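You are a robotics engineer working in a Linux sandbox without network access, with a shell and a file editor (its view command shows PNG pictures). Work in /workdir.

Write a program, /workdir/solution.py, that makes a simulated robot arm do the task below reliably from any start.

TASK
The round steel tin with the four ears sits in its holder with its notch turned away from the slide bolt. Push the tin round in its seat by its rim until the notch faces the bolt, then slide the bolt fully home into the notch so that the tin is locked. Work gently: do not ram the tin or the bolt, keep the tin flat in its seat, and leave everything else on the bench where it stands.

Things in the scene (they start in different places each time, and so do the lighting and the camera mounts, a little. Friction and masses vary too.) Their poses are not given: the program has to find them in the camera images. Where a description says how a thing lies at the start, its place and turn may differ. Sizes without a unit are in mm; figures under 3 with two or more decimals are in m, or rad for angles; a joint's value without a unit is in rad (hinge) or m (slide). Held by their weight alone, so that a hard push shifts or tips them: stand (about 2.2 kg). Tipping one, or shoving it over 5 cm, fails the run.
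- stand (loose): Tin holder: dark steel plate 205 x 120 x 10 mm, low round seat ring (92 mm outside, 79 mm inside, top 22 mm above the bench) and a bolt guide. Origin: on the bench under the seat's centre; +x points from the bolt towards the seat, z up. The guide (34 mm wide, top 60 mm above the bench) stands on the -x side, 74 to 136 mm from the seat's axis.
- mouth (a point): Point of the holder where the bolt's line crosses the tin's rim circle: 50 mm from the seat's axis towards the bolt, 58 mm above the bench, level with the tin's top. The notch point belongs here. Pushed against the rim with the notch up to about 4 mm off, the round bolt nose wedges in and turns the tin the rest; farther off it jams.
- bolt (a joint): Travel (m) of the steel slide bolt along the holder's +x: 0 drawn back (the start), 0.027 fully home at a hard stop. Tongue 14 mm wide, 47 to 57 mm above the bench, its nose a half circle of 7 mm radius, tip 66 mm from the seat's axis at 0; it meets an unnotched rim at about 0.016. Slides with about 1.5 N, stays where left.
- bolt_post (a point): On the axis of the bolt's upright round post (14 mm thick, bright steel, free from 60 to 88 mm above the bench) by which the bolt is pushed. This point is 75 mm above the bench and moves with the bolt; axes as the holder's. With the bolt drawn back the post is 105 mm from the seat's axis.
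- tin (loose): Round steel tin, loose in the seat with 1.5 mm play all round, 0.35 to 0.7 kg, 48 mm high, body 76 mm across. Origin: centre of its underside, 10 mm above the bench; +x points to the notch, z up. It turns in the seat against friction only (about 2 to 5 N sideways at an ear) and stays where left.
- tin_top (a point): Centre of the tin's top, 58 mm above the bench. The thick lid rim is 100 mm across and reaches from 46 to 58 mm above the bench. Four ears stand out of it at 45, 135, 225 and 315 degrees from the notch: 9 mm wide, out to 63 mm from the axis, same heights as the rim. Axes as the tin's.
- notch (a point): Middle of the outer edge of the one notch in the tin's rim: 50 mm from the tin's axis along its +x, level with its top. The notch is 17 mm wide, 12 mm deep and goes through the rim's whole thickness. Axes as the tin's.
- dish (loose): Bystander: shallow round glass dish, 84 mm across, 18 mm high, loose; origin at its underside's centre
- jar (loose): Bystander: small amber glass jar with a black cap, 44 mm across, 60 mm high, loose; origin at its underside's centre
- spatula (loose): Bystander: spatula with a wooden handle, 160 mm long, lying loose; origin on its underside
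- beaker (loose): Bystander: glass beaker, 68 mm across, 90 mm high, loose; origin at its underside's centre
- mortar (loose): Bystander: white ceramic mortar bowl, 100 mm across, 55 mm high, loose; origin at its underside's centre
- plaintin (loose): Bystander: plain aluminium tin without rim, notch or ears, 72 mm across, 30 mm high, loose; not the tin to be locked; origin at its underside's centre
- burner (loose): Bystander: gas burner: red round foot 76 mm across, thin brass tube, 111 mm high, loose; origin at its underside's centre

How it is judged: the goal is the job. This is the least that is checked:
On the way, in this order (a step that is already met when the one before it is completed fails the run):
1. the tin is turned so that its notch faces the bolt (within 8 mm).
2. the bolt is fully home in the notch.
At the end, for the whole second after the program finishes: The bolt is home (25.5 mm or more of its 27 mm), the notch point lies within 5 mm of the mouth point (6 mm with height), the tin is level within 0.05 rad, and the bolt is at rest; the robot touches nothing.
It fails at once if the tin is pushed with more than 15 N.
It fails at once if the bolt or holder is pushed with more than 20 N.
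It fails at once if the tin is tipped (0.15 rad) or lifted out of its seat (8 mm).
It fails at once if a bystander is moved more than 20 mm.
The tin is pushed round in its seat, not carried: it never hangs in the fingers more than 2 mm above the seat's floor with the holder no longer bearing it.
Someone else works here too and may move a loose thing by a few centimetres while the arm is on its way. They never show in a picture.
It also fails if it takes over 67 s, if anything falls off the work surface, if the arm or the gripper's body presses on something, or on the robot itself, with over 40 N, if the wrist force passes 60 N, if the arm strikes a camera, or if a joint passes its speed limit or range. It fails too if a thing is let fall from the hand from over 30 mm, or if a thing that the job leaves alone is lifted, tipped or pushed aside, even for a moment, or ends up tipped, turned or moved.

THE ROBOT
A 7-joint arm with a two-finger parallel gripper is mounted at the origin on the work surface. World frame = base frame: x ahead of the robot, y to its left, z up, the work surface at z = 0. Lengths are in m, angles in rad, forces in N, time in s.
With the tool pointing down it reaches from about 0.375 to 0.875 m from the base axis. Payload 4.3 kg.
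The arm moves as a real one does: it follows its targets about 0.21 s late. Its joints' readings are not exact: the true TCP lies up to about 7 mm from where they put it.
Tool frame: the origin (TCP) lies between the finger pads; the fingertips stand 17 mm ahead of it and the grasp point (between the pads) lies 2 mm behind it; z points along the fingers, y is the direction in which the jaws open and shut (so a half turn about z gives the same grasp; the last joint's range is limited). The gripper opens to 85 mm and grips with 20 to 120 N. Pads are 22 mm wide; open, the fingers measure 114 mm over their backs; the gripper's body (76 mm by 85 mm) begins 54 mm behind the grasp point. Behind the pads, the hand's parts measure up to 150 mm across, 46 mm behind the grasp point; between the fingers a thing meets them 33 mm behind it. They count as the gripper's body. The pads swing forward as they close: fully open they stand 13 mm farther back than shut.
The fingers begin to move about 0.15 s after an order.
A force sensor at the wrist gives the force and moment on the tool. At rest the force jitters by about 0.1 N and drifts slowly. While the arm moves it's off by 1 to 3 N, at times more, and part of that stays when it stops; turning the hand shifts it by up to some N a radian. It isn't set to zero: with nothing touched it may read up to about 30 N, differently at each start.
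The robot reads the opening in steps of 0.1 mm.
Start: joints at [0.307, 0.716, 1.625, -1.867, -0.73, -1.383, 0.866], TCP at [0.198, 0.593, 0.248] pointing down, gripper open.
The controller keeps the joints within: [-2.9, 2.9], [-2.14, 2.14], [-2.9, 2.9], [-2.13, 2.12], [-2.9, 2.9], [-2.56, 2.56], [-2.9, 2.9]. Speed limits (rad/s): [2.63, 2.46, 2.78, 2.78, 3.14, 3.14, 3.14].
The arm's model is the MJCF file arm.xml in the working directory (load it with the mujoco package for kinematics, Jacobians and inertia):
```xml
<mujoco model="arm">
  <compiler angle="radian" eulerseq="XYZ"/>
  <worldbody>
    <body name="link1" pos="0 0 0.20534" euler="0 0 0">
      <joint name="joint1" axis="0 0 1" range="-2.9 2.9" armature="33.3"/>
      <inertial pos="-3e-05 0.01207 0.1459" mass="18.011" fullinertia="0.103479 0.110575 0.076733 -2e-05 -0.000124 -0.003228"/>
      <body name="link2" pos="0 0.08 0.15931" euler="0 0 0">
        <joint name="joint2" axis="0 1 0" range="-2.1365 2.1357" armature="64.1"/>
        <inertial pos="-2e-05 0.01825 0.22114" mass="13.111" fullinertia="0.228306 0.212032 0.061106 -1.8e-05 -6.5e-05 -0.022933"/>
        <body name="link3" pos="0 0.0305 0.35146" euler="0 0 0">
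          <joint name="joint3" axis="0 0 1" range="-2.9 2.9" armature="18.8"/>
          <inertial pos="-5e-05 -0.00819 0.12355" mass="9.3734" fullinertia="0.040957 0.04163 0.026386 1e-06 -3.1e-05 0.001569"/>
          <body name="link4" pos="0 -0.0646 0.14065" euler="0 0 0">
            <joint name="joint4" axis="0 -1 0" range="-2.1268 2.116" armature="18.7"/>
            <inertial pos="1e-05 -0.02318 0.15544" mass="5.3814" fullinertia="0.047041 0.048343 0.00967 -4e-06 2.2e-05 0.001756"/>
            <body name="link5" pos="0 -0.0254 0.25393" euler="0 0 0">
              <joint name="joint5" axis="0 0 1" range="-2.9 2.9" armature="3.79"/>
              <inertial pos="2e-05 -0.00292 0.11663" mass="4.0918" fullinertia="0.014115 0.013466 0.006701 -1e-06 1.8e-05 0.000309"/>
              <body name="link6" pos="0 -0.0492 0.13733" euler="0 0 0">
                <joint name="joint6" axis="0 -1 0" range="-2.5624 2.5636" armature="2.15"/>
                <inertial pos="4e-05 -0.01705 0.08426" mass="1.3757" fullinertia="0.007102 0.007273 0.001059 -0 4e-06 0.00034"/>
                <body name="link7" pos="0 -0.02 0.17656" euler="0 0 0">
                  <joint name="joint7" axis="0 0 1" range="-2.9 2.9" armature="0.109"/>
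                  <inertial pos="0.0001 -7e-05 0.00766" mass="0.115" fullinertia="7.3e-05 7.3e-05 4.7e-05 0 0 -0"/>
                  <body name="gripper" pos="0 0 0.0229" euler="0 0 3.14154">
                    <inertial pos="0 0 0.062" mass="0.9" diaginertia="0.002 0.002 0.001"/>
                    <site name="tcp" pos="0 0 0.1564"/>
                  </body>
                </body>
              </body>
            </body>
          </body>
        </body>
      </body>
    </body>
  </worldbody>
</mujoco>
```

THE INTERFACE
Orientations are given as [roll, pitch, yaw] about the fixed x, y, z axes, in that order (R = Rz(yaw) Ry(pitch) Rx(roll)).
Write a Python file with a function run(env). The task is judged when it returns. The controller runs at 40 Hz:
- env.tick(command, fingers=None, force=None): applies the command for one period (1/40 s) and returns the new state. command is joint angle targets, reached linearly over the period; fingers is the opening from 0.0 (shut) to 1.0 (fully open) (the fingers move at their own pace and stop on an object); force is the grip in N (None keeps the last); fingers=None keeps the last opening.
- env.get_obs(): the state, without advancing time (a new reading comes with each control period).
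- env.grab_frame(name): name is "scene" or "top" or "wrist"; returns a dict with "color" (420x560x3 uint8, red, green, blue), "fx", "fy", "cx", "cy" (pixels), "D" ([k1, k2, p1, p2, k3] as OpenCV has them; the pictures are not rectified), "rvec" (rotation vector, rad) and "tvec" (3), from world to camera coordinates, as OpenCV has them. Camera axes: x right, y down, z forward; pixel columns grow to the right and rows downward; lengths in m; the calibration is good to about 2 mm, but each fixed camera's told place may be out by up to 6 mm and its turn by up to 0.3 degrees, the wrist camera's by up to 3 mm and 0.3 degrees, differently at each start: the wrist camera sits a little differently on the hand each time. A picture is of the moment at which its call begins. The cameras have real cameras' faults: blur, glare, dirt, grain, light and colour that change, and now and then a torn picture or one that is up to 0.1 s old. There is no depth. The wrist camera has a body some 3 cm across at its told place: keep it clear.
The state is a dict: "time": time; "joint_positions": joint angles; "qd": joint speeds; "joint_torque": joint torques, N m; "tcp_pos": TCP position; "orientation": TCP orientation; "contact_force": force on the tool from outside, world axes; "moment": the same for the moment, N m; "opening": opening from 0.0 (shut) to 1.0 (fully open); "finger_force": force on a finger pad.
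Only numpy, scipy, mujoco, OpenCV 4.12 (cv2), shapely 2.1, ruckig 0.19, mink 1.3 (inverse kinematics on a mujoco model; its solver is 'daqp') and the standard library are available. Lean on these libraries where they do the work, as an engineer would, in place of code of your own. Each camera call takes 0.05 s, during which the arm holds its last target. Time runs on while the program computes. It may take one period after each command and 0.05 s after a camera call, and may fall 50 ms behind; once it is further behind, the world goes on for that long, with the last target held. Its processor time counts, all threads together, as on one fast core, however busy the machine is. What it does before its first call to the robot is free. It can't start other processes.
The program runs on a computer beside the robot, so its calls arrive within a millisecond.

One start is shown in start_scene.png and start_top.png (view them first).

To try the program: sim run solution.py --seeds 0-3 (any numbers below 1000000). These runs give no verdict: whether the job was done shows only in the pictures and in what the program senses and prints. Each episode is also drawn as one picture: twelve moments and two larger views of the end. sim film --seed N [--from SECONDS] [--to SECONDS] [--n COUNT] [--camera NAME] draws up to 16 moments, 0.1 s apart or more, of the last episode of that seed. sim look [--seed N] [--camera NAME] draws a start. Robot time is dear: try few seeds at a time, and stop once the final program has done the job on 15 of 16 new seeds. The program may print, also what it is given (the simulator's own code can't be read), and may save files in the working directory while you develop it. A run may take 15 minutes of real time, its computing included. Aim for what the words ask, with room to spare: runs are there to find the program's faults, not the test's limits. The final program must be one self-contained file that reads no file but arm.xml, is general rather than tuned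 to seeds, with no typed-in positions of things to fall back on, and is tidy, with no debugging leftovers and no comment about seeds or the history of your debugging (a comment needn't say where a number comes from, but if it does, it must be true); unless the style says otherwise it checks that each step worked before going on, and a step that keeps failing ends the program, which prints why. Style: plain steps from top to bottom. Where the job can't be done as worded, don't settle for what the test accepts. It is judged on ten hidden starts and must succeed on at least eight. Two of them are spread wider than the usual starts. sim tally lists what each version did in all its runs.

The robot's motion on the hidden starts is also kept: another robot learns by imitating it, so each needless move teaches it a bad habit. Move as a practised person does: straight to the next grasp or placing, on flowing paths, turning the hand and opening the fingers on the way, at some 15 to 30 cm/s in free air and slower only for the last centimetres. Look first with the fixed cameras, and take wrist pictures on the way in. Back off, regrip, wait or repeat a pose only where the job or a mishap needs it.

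View /workdir/start_scene.png

View /workdir/start_top.png

```bash
cd /workdir; ls -la; sim --help; sim run --help; sim look --help; sim film --help; nproc; python -V
```

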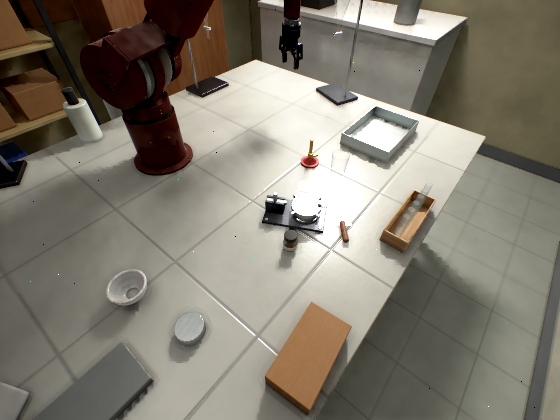

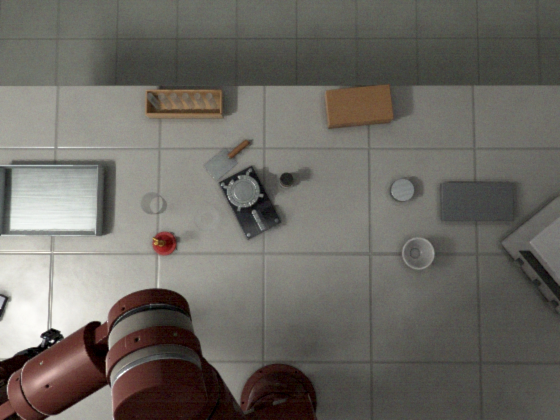

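```text
total 608
drwxr-xr-x  3 agent agent   4096 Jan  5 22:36 .
drwxr-xr-x 23 root  root    4096 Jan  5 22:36 ..
-rw-r--r--  1 agent agent   2430 Jan  1  1970 arm.xml
drwxr-xr-x  2 agent agent   4096 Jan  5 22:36 pics
-rw-r--r--  1 agent agent 261157 Jan  1  1970 start_scene.png
-rw-r--r--  1 agent agent 341244 Jan  1  1970 start_top.png
usage: sim [-h] {run,look,film,tally} ...

positional arguments:
  {run,look,film,tally}

options:
  -h, --help            show this help message and exit
usage: sim run [-h] [--seeds SEEDS] [--film] program

positional arguments:
  program

options:
  -h, --help     show this help message and exit
  --seeds SEEDS
  --film
usage: sim look [-h] [--seed SEED] [--camera CAMERA]

options:
  -h, --help       show this help message and exit
  --seed SEED
  --camera CAMERA
usage: sim film [-h] [--seed SEED] [--from START] [--to STOP] [--n N]
                [--camera CAMERA]

options:
  -h, --help       show this help message and exit
  --seed SEED
  --from START
  --to STOP
  --n N
  --camera CAMERA
4
Python 3.13.15
```

```bash
cd /workdir; mkdir -p data; cat > probe.py <<'E'
import numpy as np, pickle, time, os
def run(env):
    o=env.get_obs(); print(o)
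    d={'obs':o}
    for n in ['top','scene','wrist']:
        d[n]=[env.grab_frame(n) for _ in range(3)]
        print(n,{k:v for k,v in d[n][0].items() if k!='color'})
    k=abs(hash(tuple(np.round(np.ravel(d['top'][0]['tvec']),6))))%100000
    print('key',k)
    pickle.dump(d,open(f'data/start_{k}.pkl','wb'))
E
sim run probe.py --seeds 0-1; ls pics data; sim look --seed 2; sim look --seed 2 --camera wrist; sim tally
```

```text
seed 0: ran (1.75 s)
  peaks (forces smoothed over 0.04 s; joint_speed as a share of its limit): {'wrist_N': 0.03, 'joint_speed': 0.0}
  printed:
    {'time': 0.0, 'joint_positions': array([ 0.30659592,  0.71621283,  1.62432121, -1.86708124, -0.72986144,
           -1.38331049,  0.86590774]), 'qd': array([-3.52323091e-03, -1.62545982e-03, -2.97252221e-03,  1.84019103e-05,
            1.84218514e-03,  5.37050380e-03,  5.50776496e-04]), 'joint_torque': array([-8.32128280e-02, -1.14813390e+02,  2.64797012e+01,  2.38365971e+01,
           -1.66279560e+00,  1.51832713e-03,  3.84977176e-02]), 'tcp_pos': array([0.19823331, 0.59251495, 0.24790986]), 'orientation': array([-3.14131391e+00,  7.18057001e-04,  1.24800258e+00]), 'contact_force': array([  4.76789719,   9.002738  , -15.06930511]), 'moment': array([ 0.22120483, -0.28640118, -0.10438327]), 'finger_force': 0.0, 'opening': 0.9997072599531617}
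    top {'fx': 530.4833333333333, 'fy': 530.0283333333334, 'cx': 279.55833333333334, 'cy': 204.99666666666664, 'D': array([0., 0., 0., 0., 0.]), 'rvec': array([ 2.16333665, -2.17918336,  0.10889916]), 'tvec': array([-0.01043282,  0.61592872,  1.60125331])}
    scene {'fx': 290.65555555555557, 'fy': 290.65555555555557, 'cx': 279.5, 'cy': 209.5, 'D': array([ 0.001 , -0.0002,  0.    ,  0.    ,  0.    ]), 'rvec': array([ 2.3014168 ,  0.85545066, -0.31622287]), 'tvec': array([-0.45316274, -0.25325144,  1.23401421])}
    wrist {'fx': 338.93125000000003, 'fy': 338.4675, 'cx': 288.03125, 'cy': 212.69375, 'D': array([-0.05678,  0.06827, -0.00022,  0.00083, -0.02181]), 'rvec': array([-2.77647797,  0.45192179,  0.07480486]), 'tvec': array([-0.02449161,  0.54805359,  0.58371823])}
    key 17334
seed 1: ran (1.75 s)
  peaks (forces smoothed over 0.04 s; joint_speed as a share of its limit): {'wrist_N': 0.03, 'joint_speed': 0.0}
  printed:
    {'time': 0.0, 'joint_positions': array([ 0.30660084,  0.71621734,  1.62431434, -1.86708614, -0.72986005,
           -1.38329747,  0.86589801]), 'qd': array([-0.00300465, -0.00030844,  0.00379341,  0.00308632,  0.00228734,
            0.00267865,  0.00156678]), 'joint_torque': array([-7.75899391e-02, -1.14771550e+02,  2.64998151e+01,  2.38864025e+01,
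           -1.62552538e+00,  1.75876776e-02,  3.78426215e-02]), 'tcp_pos': array([0.19822918, 0.59251584, 0.24790488]), 'orientation': array([-3.14130449e+00,  7.19786389e-04,  1.24801501e+00]), 'contact_force': array([ 1.29613218, -8.697478  , -3.88892437]), 'moment': array([-0.09180565,  0.01695716, -0.09743097]), 'finger_force': 0.0, 'opening': 0.9997072599531617}
    top {'fx': 530.4833333333333, 'fy': 530.0283333333334, 'cx': 279.55833333333334, 'cy': 204.99666666666664, 'D': array([0., 0., 0., 0., 0.]), 'rvec': array([ 2.14365588, -2.18764488,  0.11104113]), 'tvec': array([0.01402047, 0.61103827, 1.61996434])}
    scene {'fx': 290.65555555555557, 'fy': 290.65555555555557, 'cx': 279.5, 'cy': 209.5, 'D': array([ 0.001 , -0.0002,  0.    ,  0.    ,  0.    ]), 'rvec': array([ 2.26595029,  0.81590756, -0.31492818]), 'tvec': array([-0.46856602, -0.2314942 ,  1.21955356])}
    wrist {'fx': 338.93125000000003, 'fy': 338.4675, 'cx': 288.03125, 'cy': 212.69375, 'D': array([-0.05678,  0.06827, -0.00022,  0.00083, -0.02181]), 'rvec': array([-2.77647797,  0.45192179,  0.07480486]), 'tvec': array([-0.0244909 ,  0.54805418,  0.58371623])}
    key 82986
2 run
data:
start_17334.pkl
start_82986.pkl

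pics:
picture: /workdir/pics/look_1.png
picture: /workdir/pics/look_2.png
version 1, probe.py: 2 runs, on seeds 0-1; peak wrist force 0 N, highest fall 0 mm, largest shift of a thing to be left alone 0 mm
The program as it stands hasn't run.
```

View /workdir/pics/look_1.png

View /workdir/pics/look_2.png

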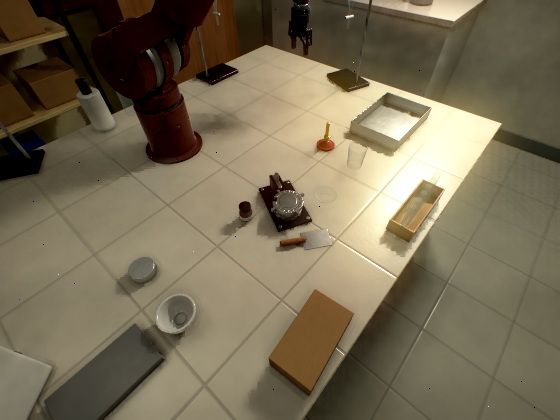

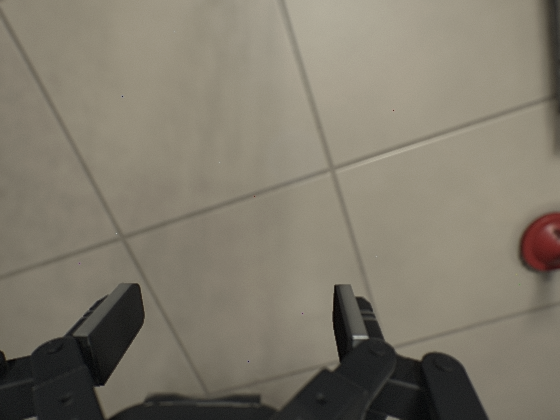

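```bash
cd /workdir; for s in $(seq 3 26); do sim look --seed $s --camera top >/dev/null; done; ls pics | head -40
cat > t.py <<'E'
import cv2,numpy as np,pickle
from scipy.spatial.transform import Rotation as Ro
ims=[cv2.imread(f'pics/look_{i}.png')[70:310,120:440] for i in range(3,27)]
cv2.imwrite('m.png',np.vstack([np.hstack(ims[i:i+6]) for i in range(0,24,6)]))
d=pickle.load(open('data/start_17334.pkl','rb'))
o=d['obs']
Rt=Ro.from_euler('xyz',o['orientation']).as_matrix()
for n in ['top','scene','wrist']:
    f=d[n][0];R=cv2.Rodrigues(f['rvec'])[0];c=-R.T@f['tvec'];print(n,c,R.T)
print(Rt.T@(c-o['tcp_pos']),Rt.T@R.T)
E
python t.py
```

View /workdir/m.png

```text
look_1.png
look_10.png
look_11.png
look_12.png
look_13.png
look_14.png
look_15.png
look_16.png
look_17.png
look_18.png
look_19.png
look_2.png
look_20.png
look_21.png
look_22.png
look_23.png
look_24.png
look_25.png
look_26.png
look_3.png
look_4.png
look_5.png
look_6.png
look_7.png
look_8.png
look_9.png
top [ 0.45468605 -0.01221965  1.65426735] [[-7.34476973e-03 -9.95084267e-01  9.87590811e-02]
 [-9.99972586e-01  7.21613635e-03 -1.65964115e-03]
 [ 9.38823802e-04 -9.87685634e-02 -9.95109989e-01]]
scene [ 0.99388236 -0.46083811  0.7694868 ] [[ 0.75755067  0.49491912 -0.4256431 ]
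 [ 0.65277489 -0.57296608  0.49557523]
 [ 0.0013906  -0.65327248 -0.75712161]]
wrist [0.24757444 0.66408387 0.37334844] [[ 9.48412968e-01 -2.99930640e-01 -1.02734866e-01]
 [-3.17037015e-01 -8.96611990e-01 -3.09151211e-01]
 [ 6.10607706e-04  3.25773773e-01 -9.45447553e-01]]
[ 0.08343436  0.02405492 -0.12550523] [[ 1.89543897e-04 -9.45681431e-01 -3.25094749e-01]
 [ 9.99999586e-01 -1.09918723e-04  9.02788846e-04]
 [-8.89484647e-04 -3.25094786e-01  9.45681019e-01]]
```

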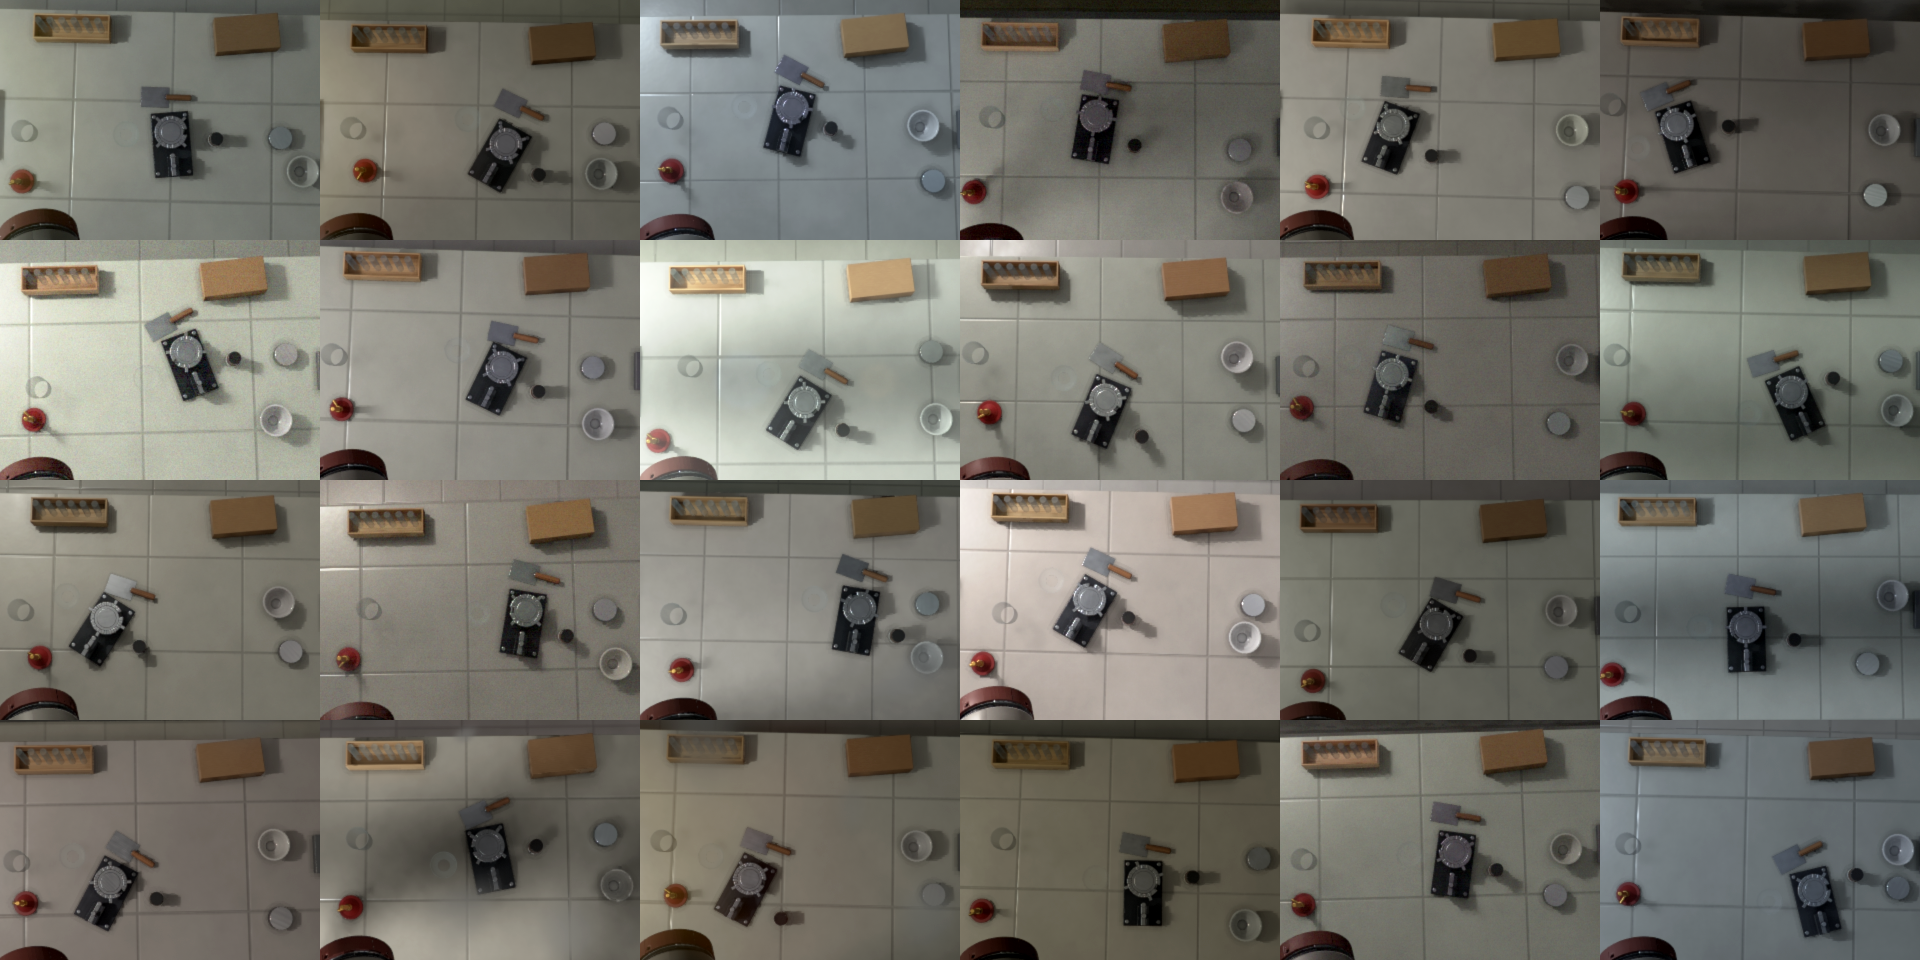

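```bash
cd /workdir; cat > t.py <<'E'
import cv2,numpy as np,pickle
ims=[]
for i in range(3,27):
    im=cv2.imread(f'pics/look_{i}.png')
    g=cv2.GaussianBlur(im[120:290,170:380].max(2).astype(np.float32),(0,0),16)
    g=g/cv2.GaussianBlur(g,(0,0),25)
    y,x=np.unravel_index(g.argmin(),g.shape);y+=110;x+=170
    c=im[y-50:y+50,x-50:x+50].astype(np.float32);c=c/np.percentile(c,90)*200
    ims.append(cv2.resize(c,None,fx=3.3,fy=3.3,interpolation=cv2.INTER_CUBIC))
cv2.imwrite('m.png',np.vstack([np.hstack(ims[i:i+6]) for i in range(0,24,6)]).clip(0,255).astype(np.uint8))
E
python t.py
```

View /workdir/m.png

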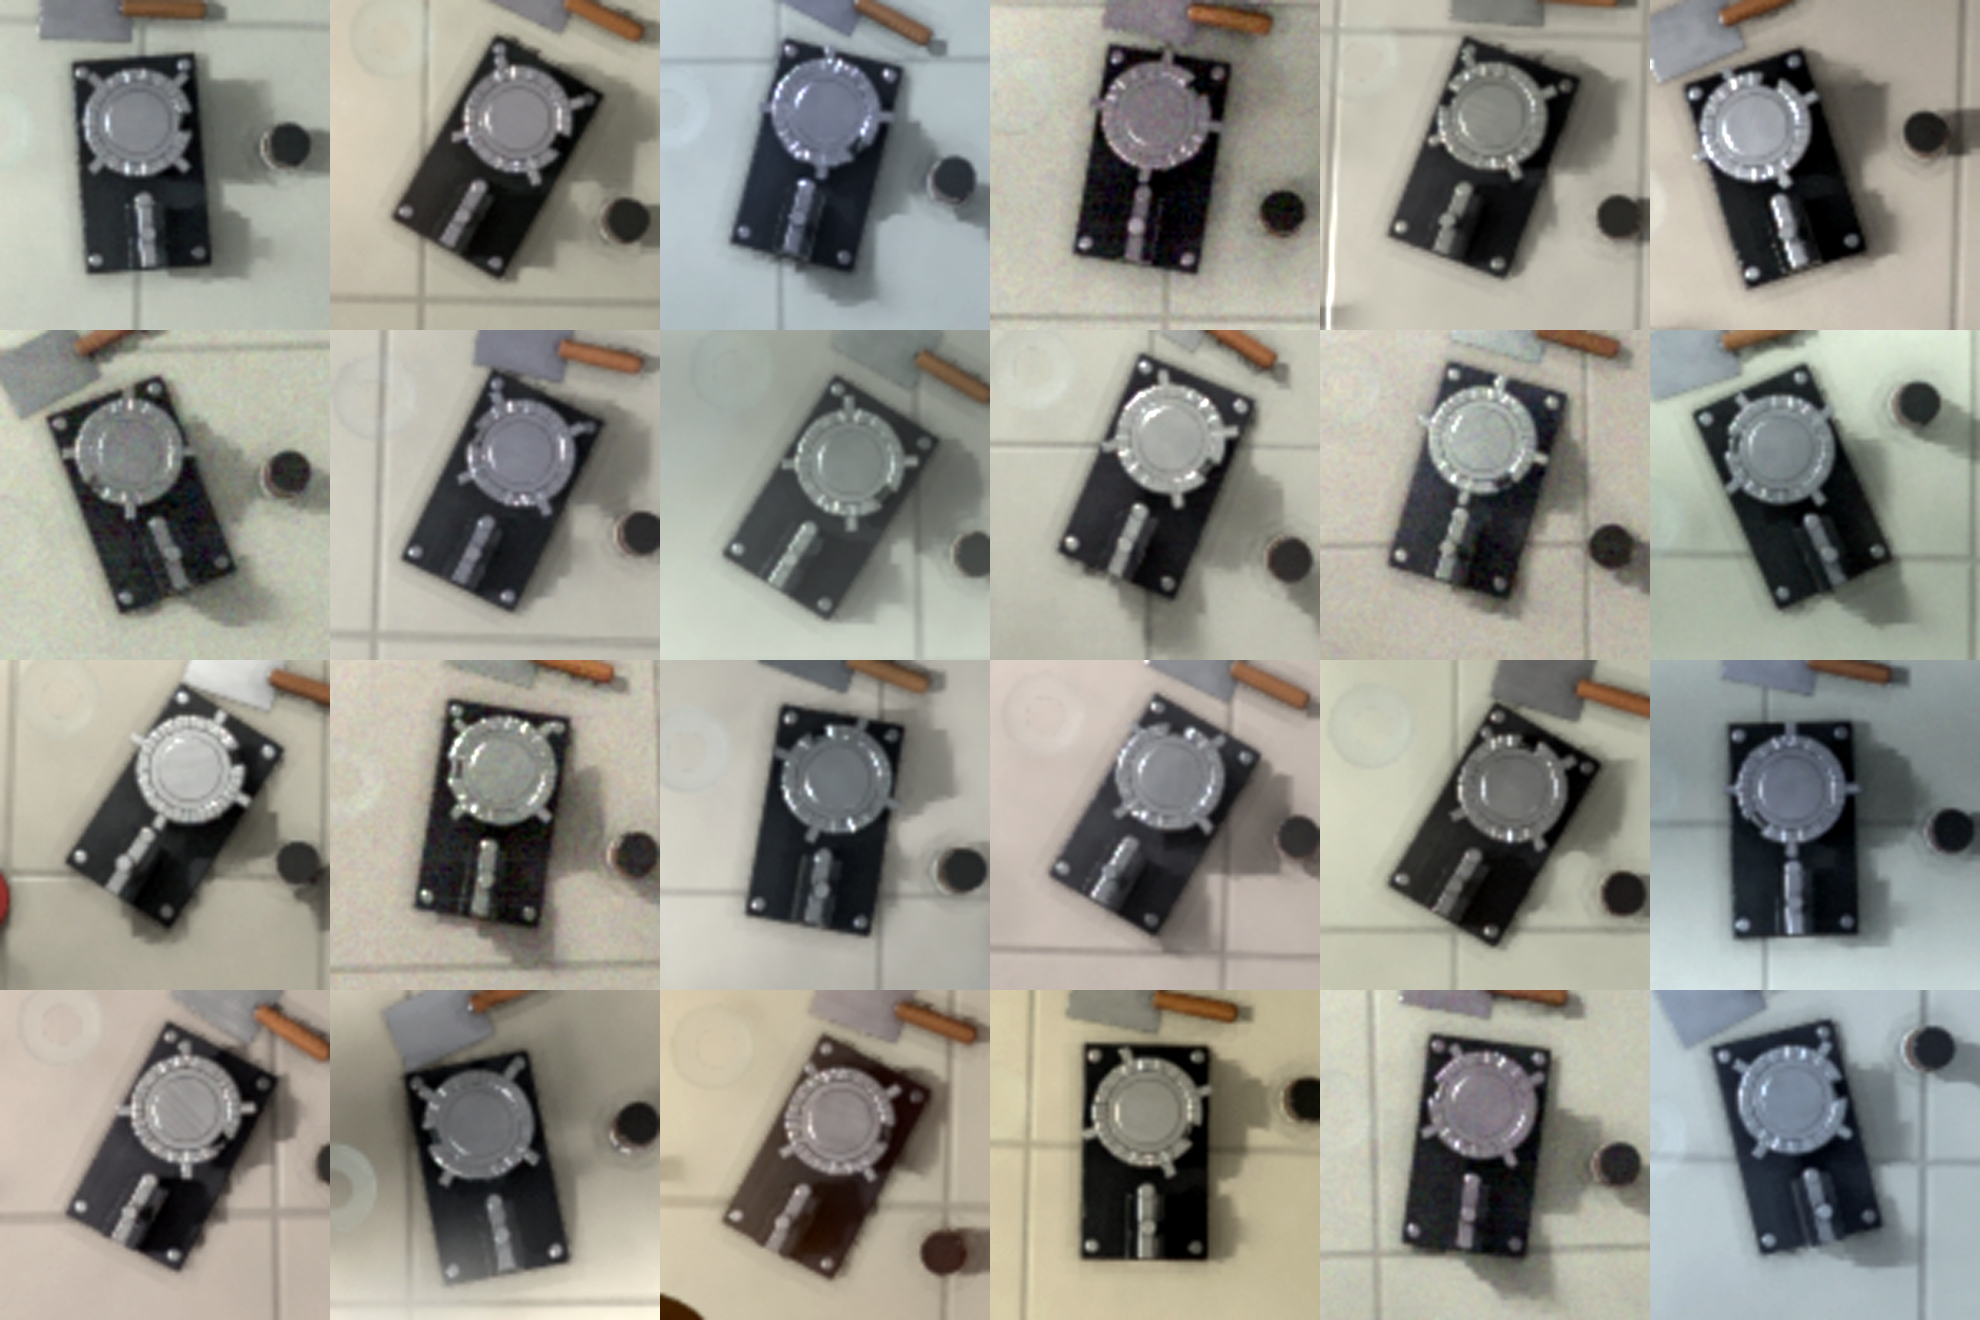

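```bash
cd /workdir; cat > probe.py <<'E'
import numpy as np, pickle, time, os, cv2, mujoco, mink
from scipy.spatial.transform import Rotation as Ro
def project(f,P):
    return cv2.projectPoints(np.ascontiguousarray(P,float).reshape(-1,3),f['rvec'],f['tvec'],np.array([[f['fx'],0,f['cx']],[0,f['fy'],f['cy']],[0,0,1]]),f['D'])[0].reshape(*P.shape[:-1],2)
def coarse(f):
    s=.005
    X,Y=np.meshgrid(np.arange(.2,1.0,s),np.arange(-.6,.6,s),indexing='ij')
    uv=project(f,np.dstack([X,Y,X*0+.03])).astype(np.float32)
    g=cv2.remap(np.log(cv2.GaussianBlur(f['color'].mean(2).astype(np.float32),(0,0),.8)+10),uv,None,cv2.INTER_LINEAR,borderMode=cv2.BORDER_REPLICATE)
    n=26;a,b=np.mgrid[-n:n+1,-n:n+1]*s;best=(-9,)
    for yaw in np.radians(np.arange(-180,180,6)):
        x=a*np.cos(yaw)+b*np.sin(yaw)-.04;y=-a*np.sin(yaw)+b*np.cos(yaw)
        t=np.ones_like(x,np.float32);t[(abs(x+.04)<.1025)&(abs(y)<.06)]=0;t[np.hypot(x,y)<.05]=1
        r=cv2.matchTemplate(g,t,cv2.TM_CCOEFF_NORMED);i,j=np.unravel_index(r.argmax(),r.shape)
        if r[i,j]>best[0]:best=(r[i,j],X[i+n,j+n]+.04*np.cos(yaw),Y[i+n,j+n]+.04*np.sin(yaw),yaw)
    return best
def run(env):
    m=mujoco.MjModel.from_xml_path('arm.xml');c=mink.Configuration(m)
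    T=mink.FrameTask('tcp','site',1,1);P=mink.PostureTask(m,np.array([0,0,.3,0,0,0,0]))
    o=env.get_obs();c.update(o['joint_positions'])
    d={n:[env.grab_frame(n) for _ in range(3)] for n in ['top','scene']};d['wrist']=[];d['log']=[]
    t=time.process_time();sc,x,y,yaw=coarse(d['top'][0]);print(sc,x,y,yaw,time.process_time()-t)
    cur=np.r_[o['tcp_pos'],o['orientation'][2],o['joint_positions'][2]]
    def go(g,dur,snap=0):
        nonlocal cur
        n=int(dur*40)
        for i in range(1,n+16):
            u=min(i/n,1);p=cur+(g-cur)*(u*u*(3-2*u))
            T.set_target(mink.SE3.from_rotation_and_translation(mink.SO3.from_rpy_radians(np.pi,0,p[3]),p[:3]));P.set_target(np.ones(7)*p[4])
            for _ in range(2):c.integrate_inplace(mink.solve_ik(c,[T,P],1,'daqp',1e-6),1)
            o=env.tick(c.q,0.,40);d['log'].append((p,o))
            if snap and i>n*.6 and i%snap==0: f=env.grab_frame('wrist');f['obs']=o;d['wrist'].append(f)
        cur=g;f=env.grab_frame('wrist');f['obs']=o;d['wrist'].append(f)
    def H(a,b,z,w):return np.array([x+a*np.cos(yaw)-b*np.sin(yaw),y+a*np.sin(yaw)+b*np.cos(yaw),z,yaw+w,0])
    go(H(.04,-.045,.14,.75),3.2,12)
    go(H(.04,-.045,.095,.75),.6)
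    go(H(-.033,-.052,.095,-.6),1.2)
    go(H(-.08,-.06,.125,-.3),.6)
    go(H(-.135,0,.125,0),.8)
    go(H(-.14,0,.095,0),.5)
    pickle.dump(d,open(f'data/p_{x:.3f}_{y:.3f}.pkl','wb'))
E
cat > t.py <<'E'
import cv2,numpy as np,pickle
from probe import *
d=pickle.load(open('data/start_17334.pkl','rb'))
print(coarse(d['top'][0]))
f=d['scene'][0];R=cv2.Rodrigues(f['rvec'])[0];c=-R.T@f['tvec']
for u,v in [(337,93),(347,92),(207,87),(10,170),(310,162),(340,168),(90,138)]:
    r=R.T@np.array([(u-f['cx'])/f['fx'],(v-f['cy'])/f['fy'],1]);print(u,v,c-r*c[2]/r[2])
E
python t.py
```

```text
(np.float32(0.74178404), np.float64(0.5696410161513779), np.float64(-0.034999999999999455), np.float64(-0.5235987755982988))
337 93 [0.25681127 0.86728466 0.        ]
347 92 [0.29142283 0.9116257  0.        ]
207 87 [-0.31991972  0.45562747  0.        ]
10 170 [-0.37967702 -0.49740436  0.        ]
310 162 [ 4.88519721e-01  3.17518552e-01 -1.11022302e-16]
340 168 [ 6.01201267e-01  3.66284409e-01 -1.11022302e-16]
90 138 [-0.34753334 -0.18911428  0.        ]
```

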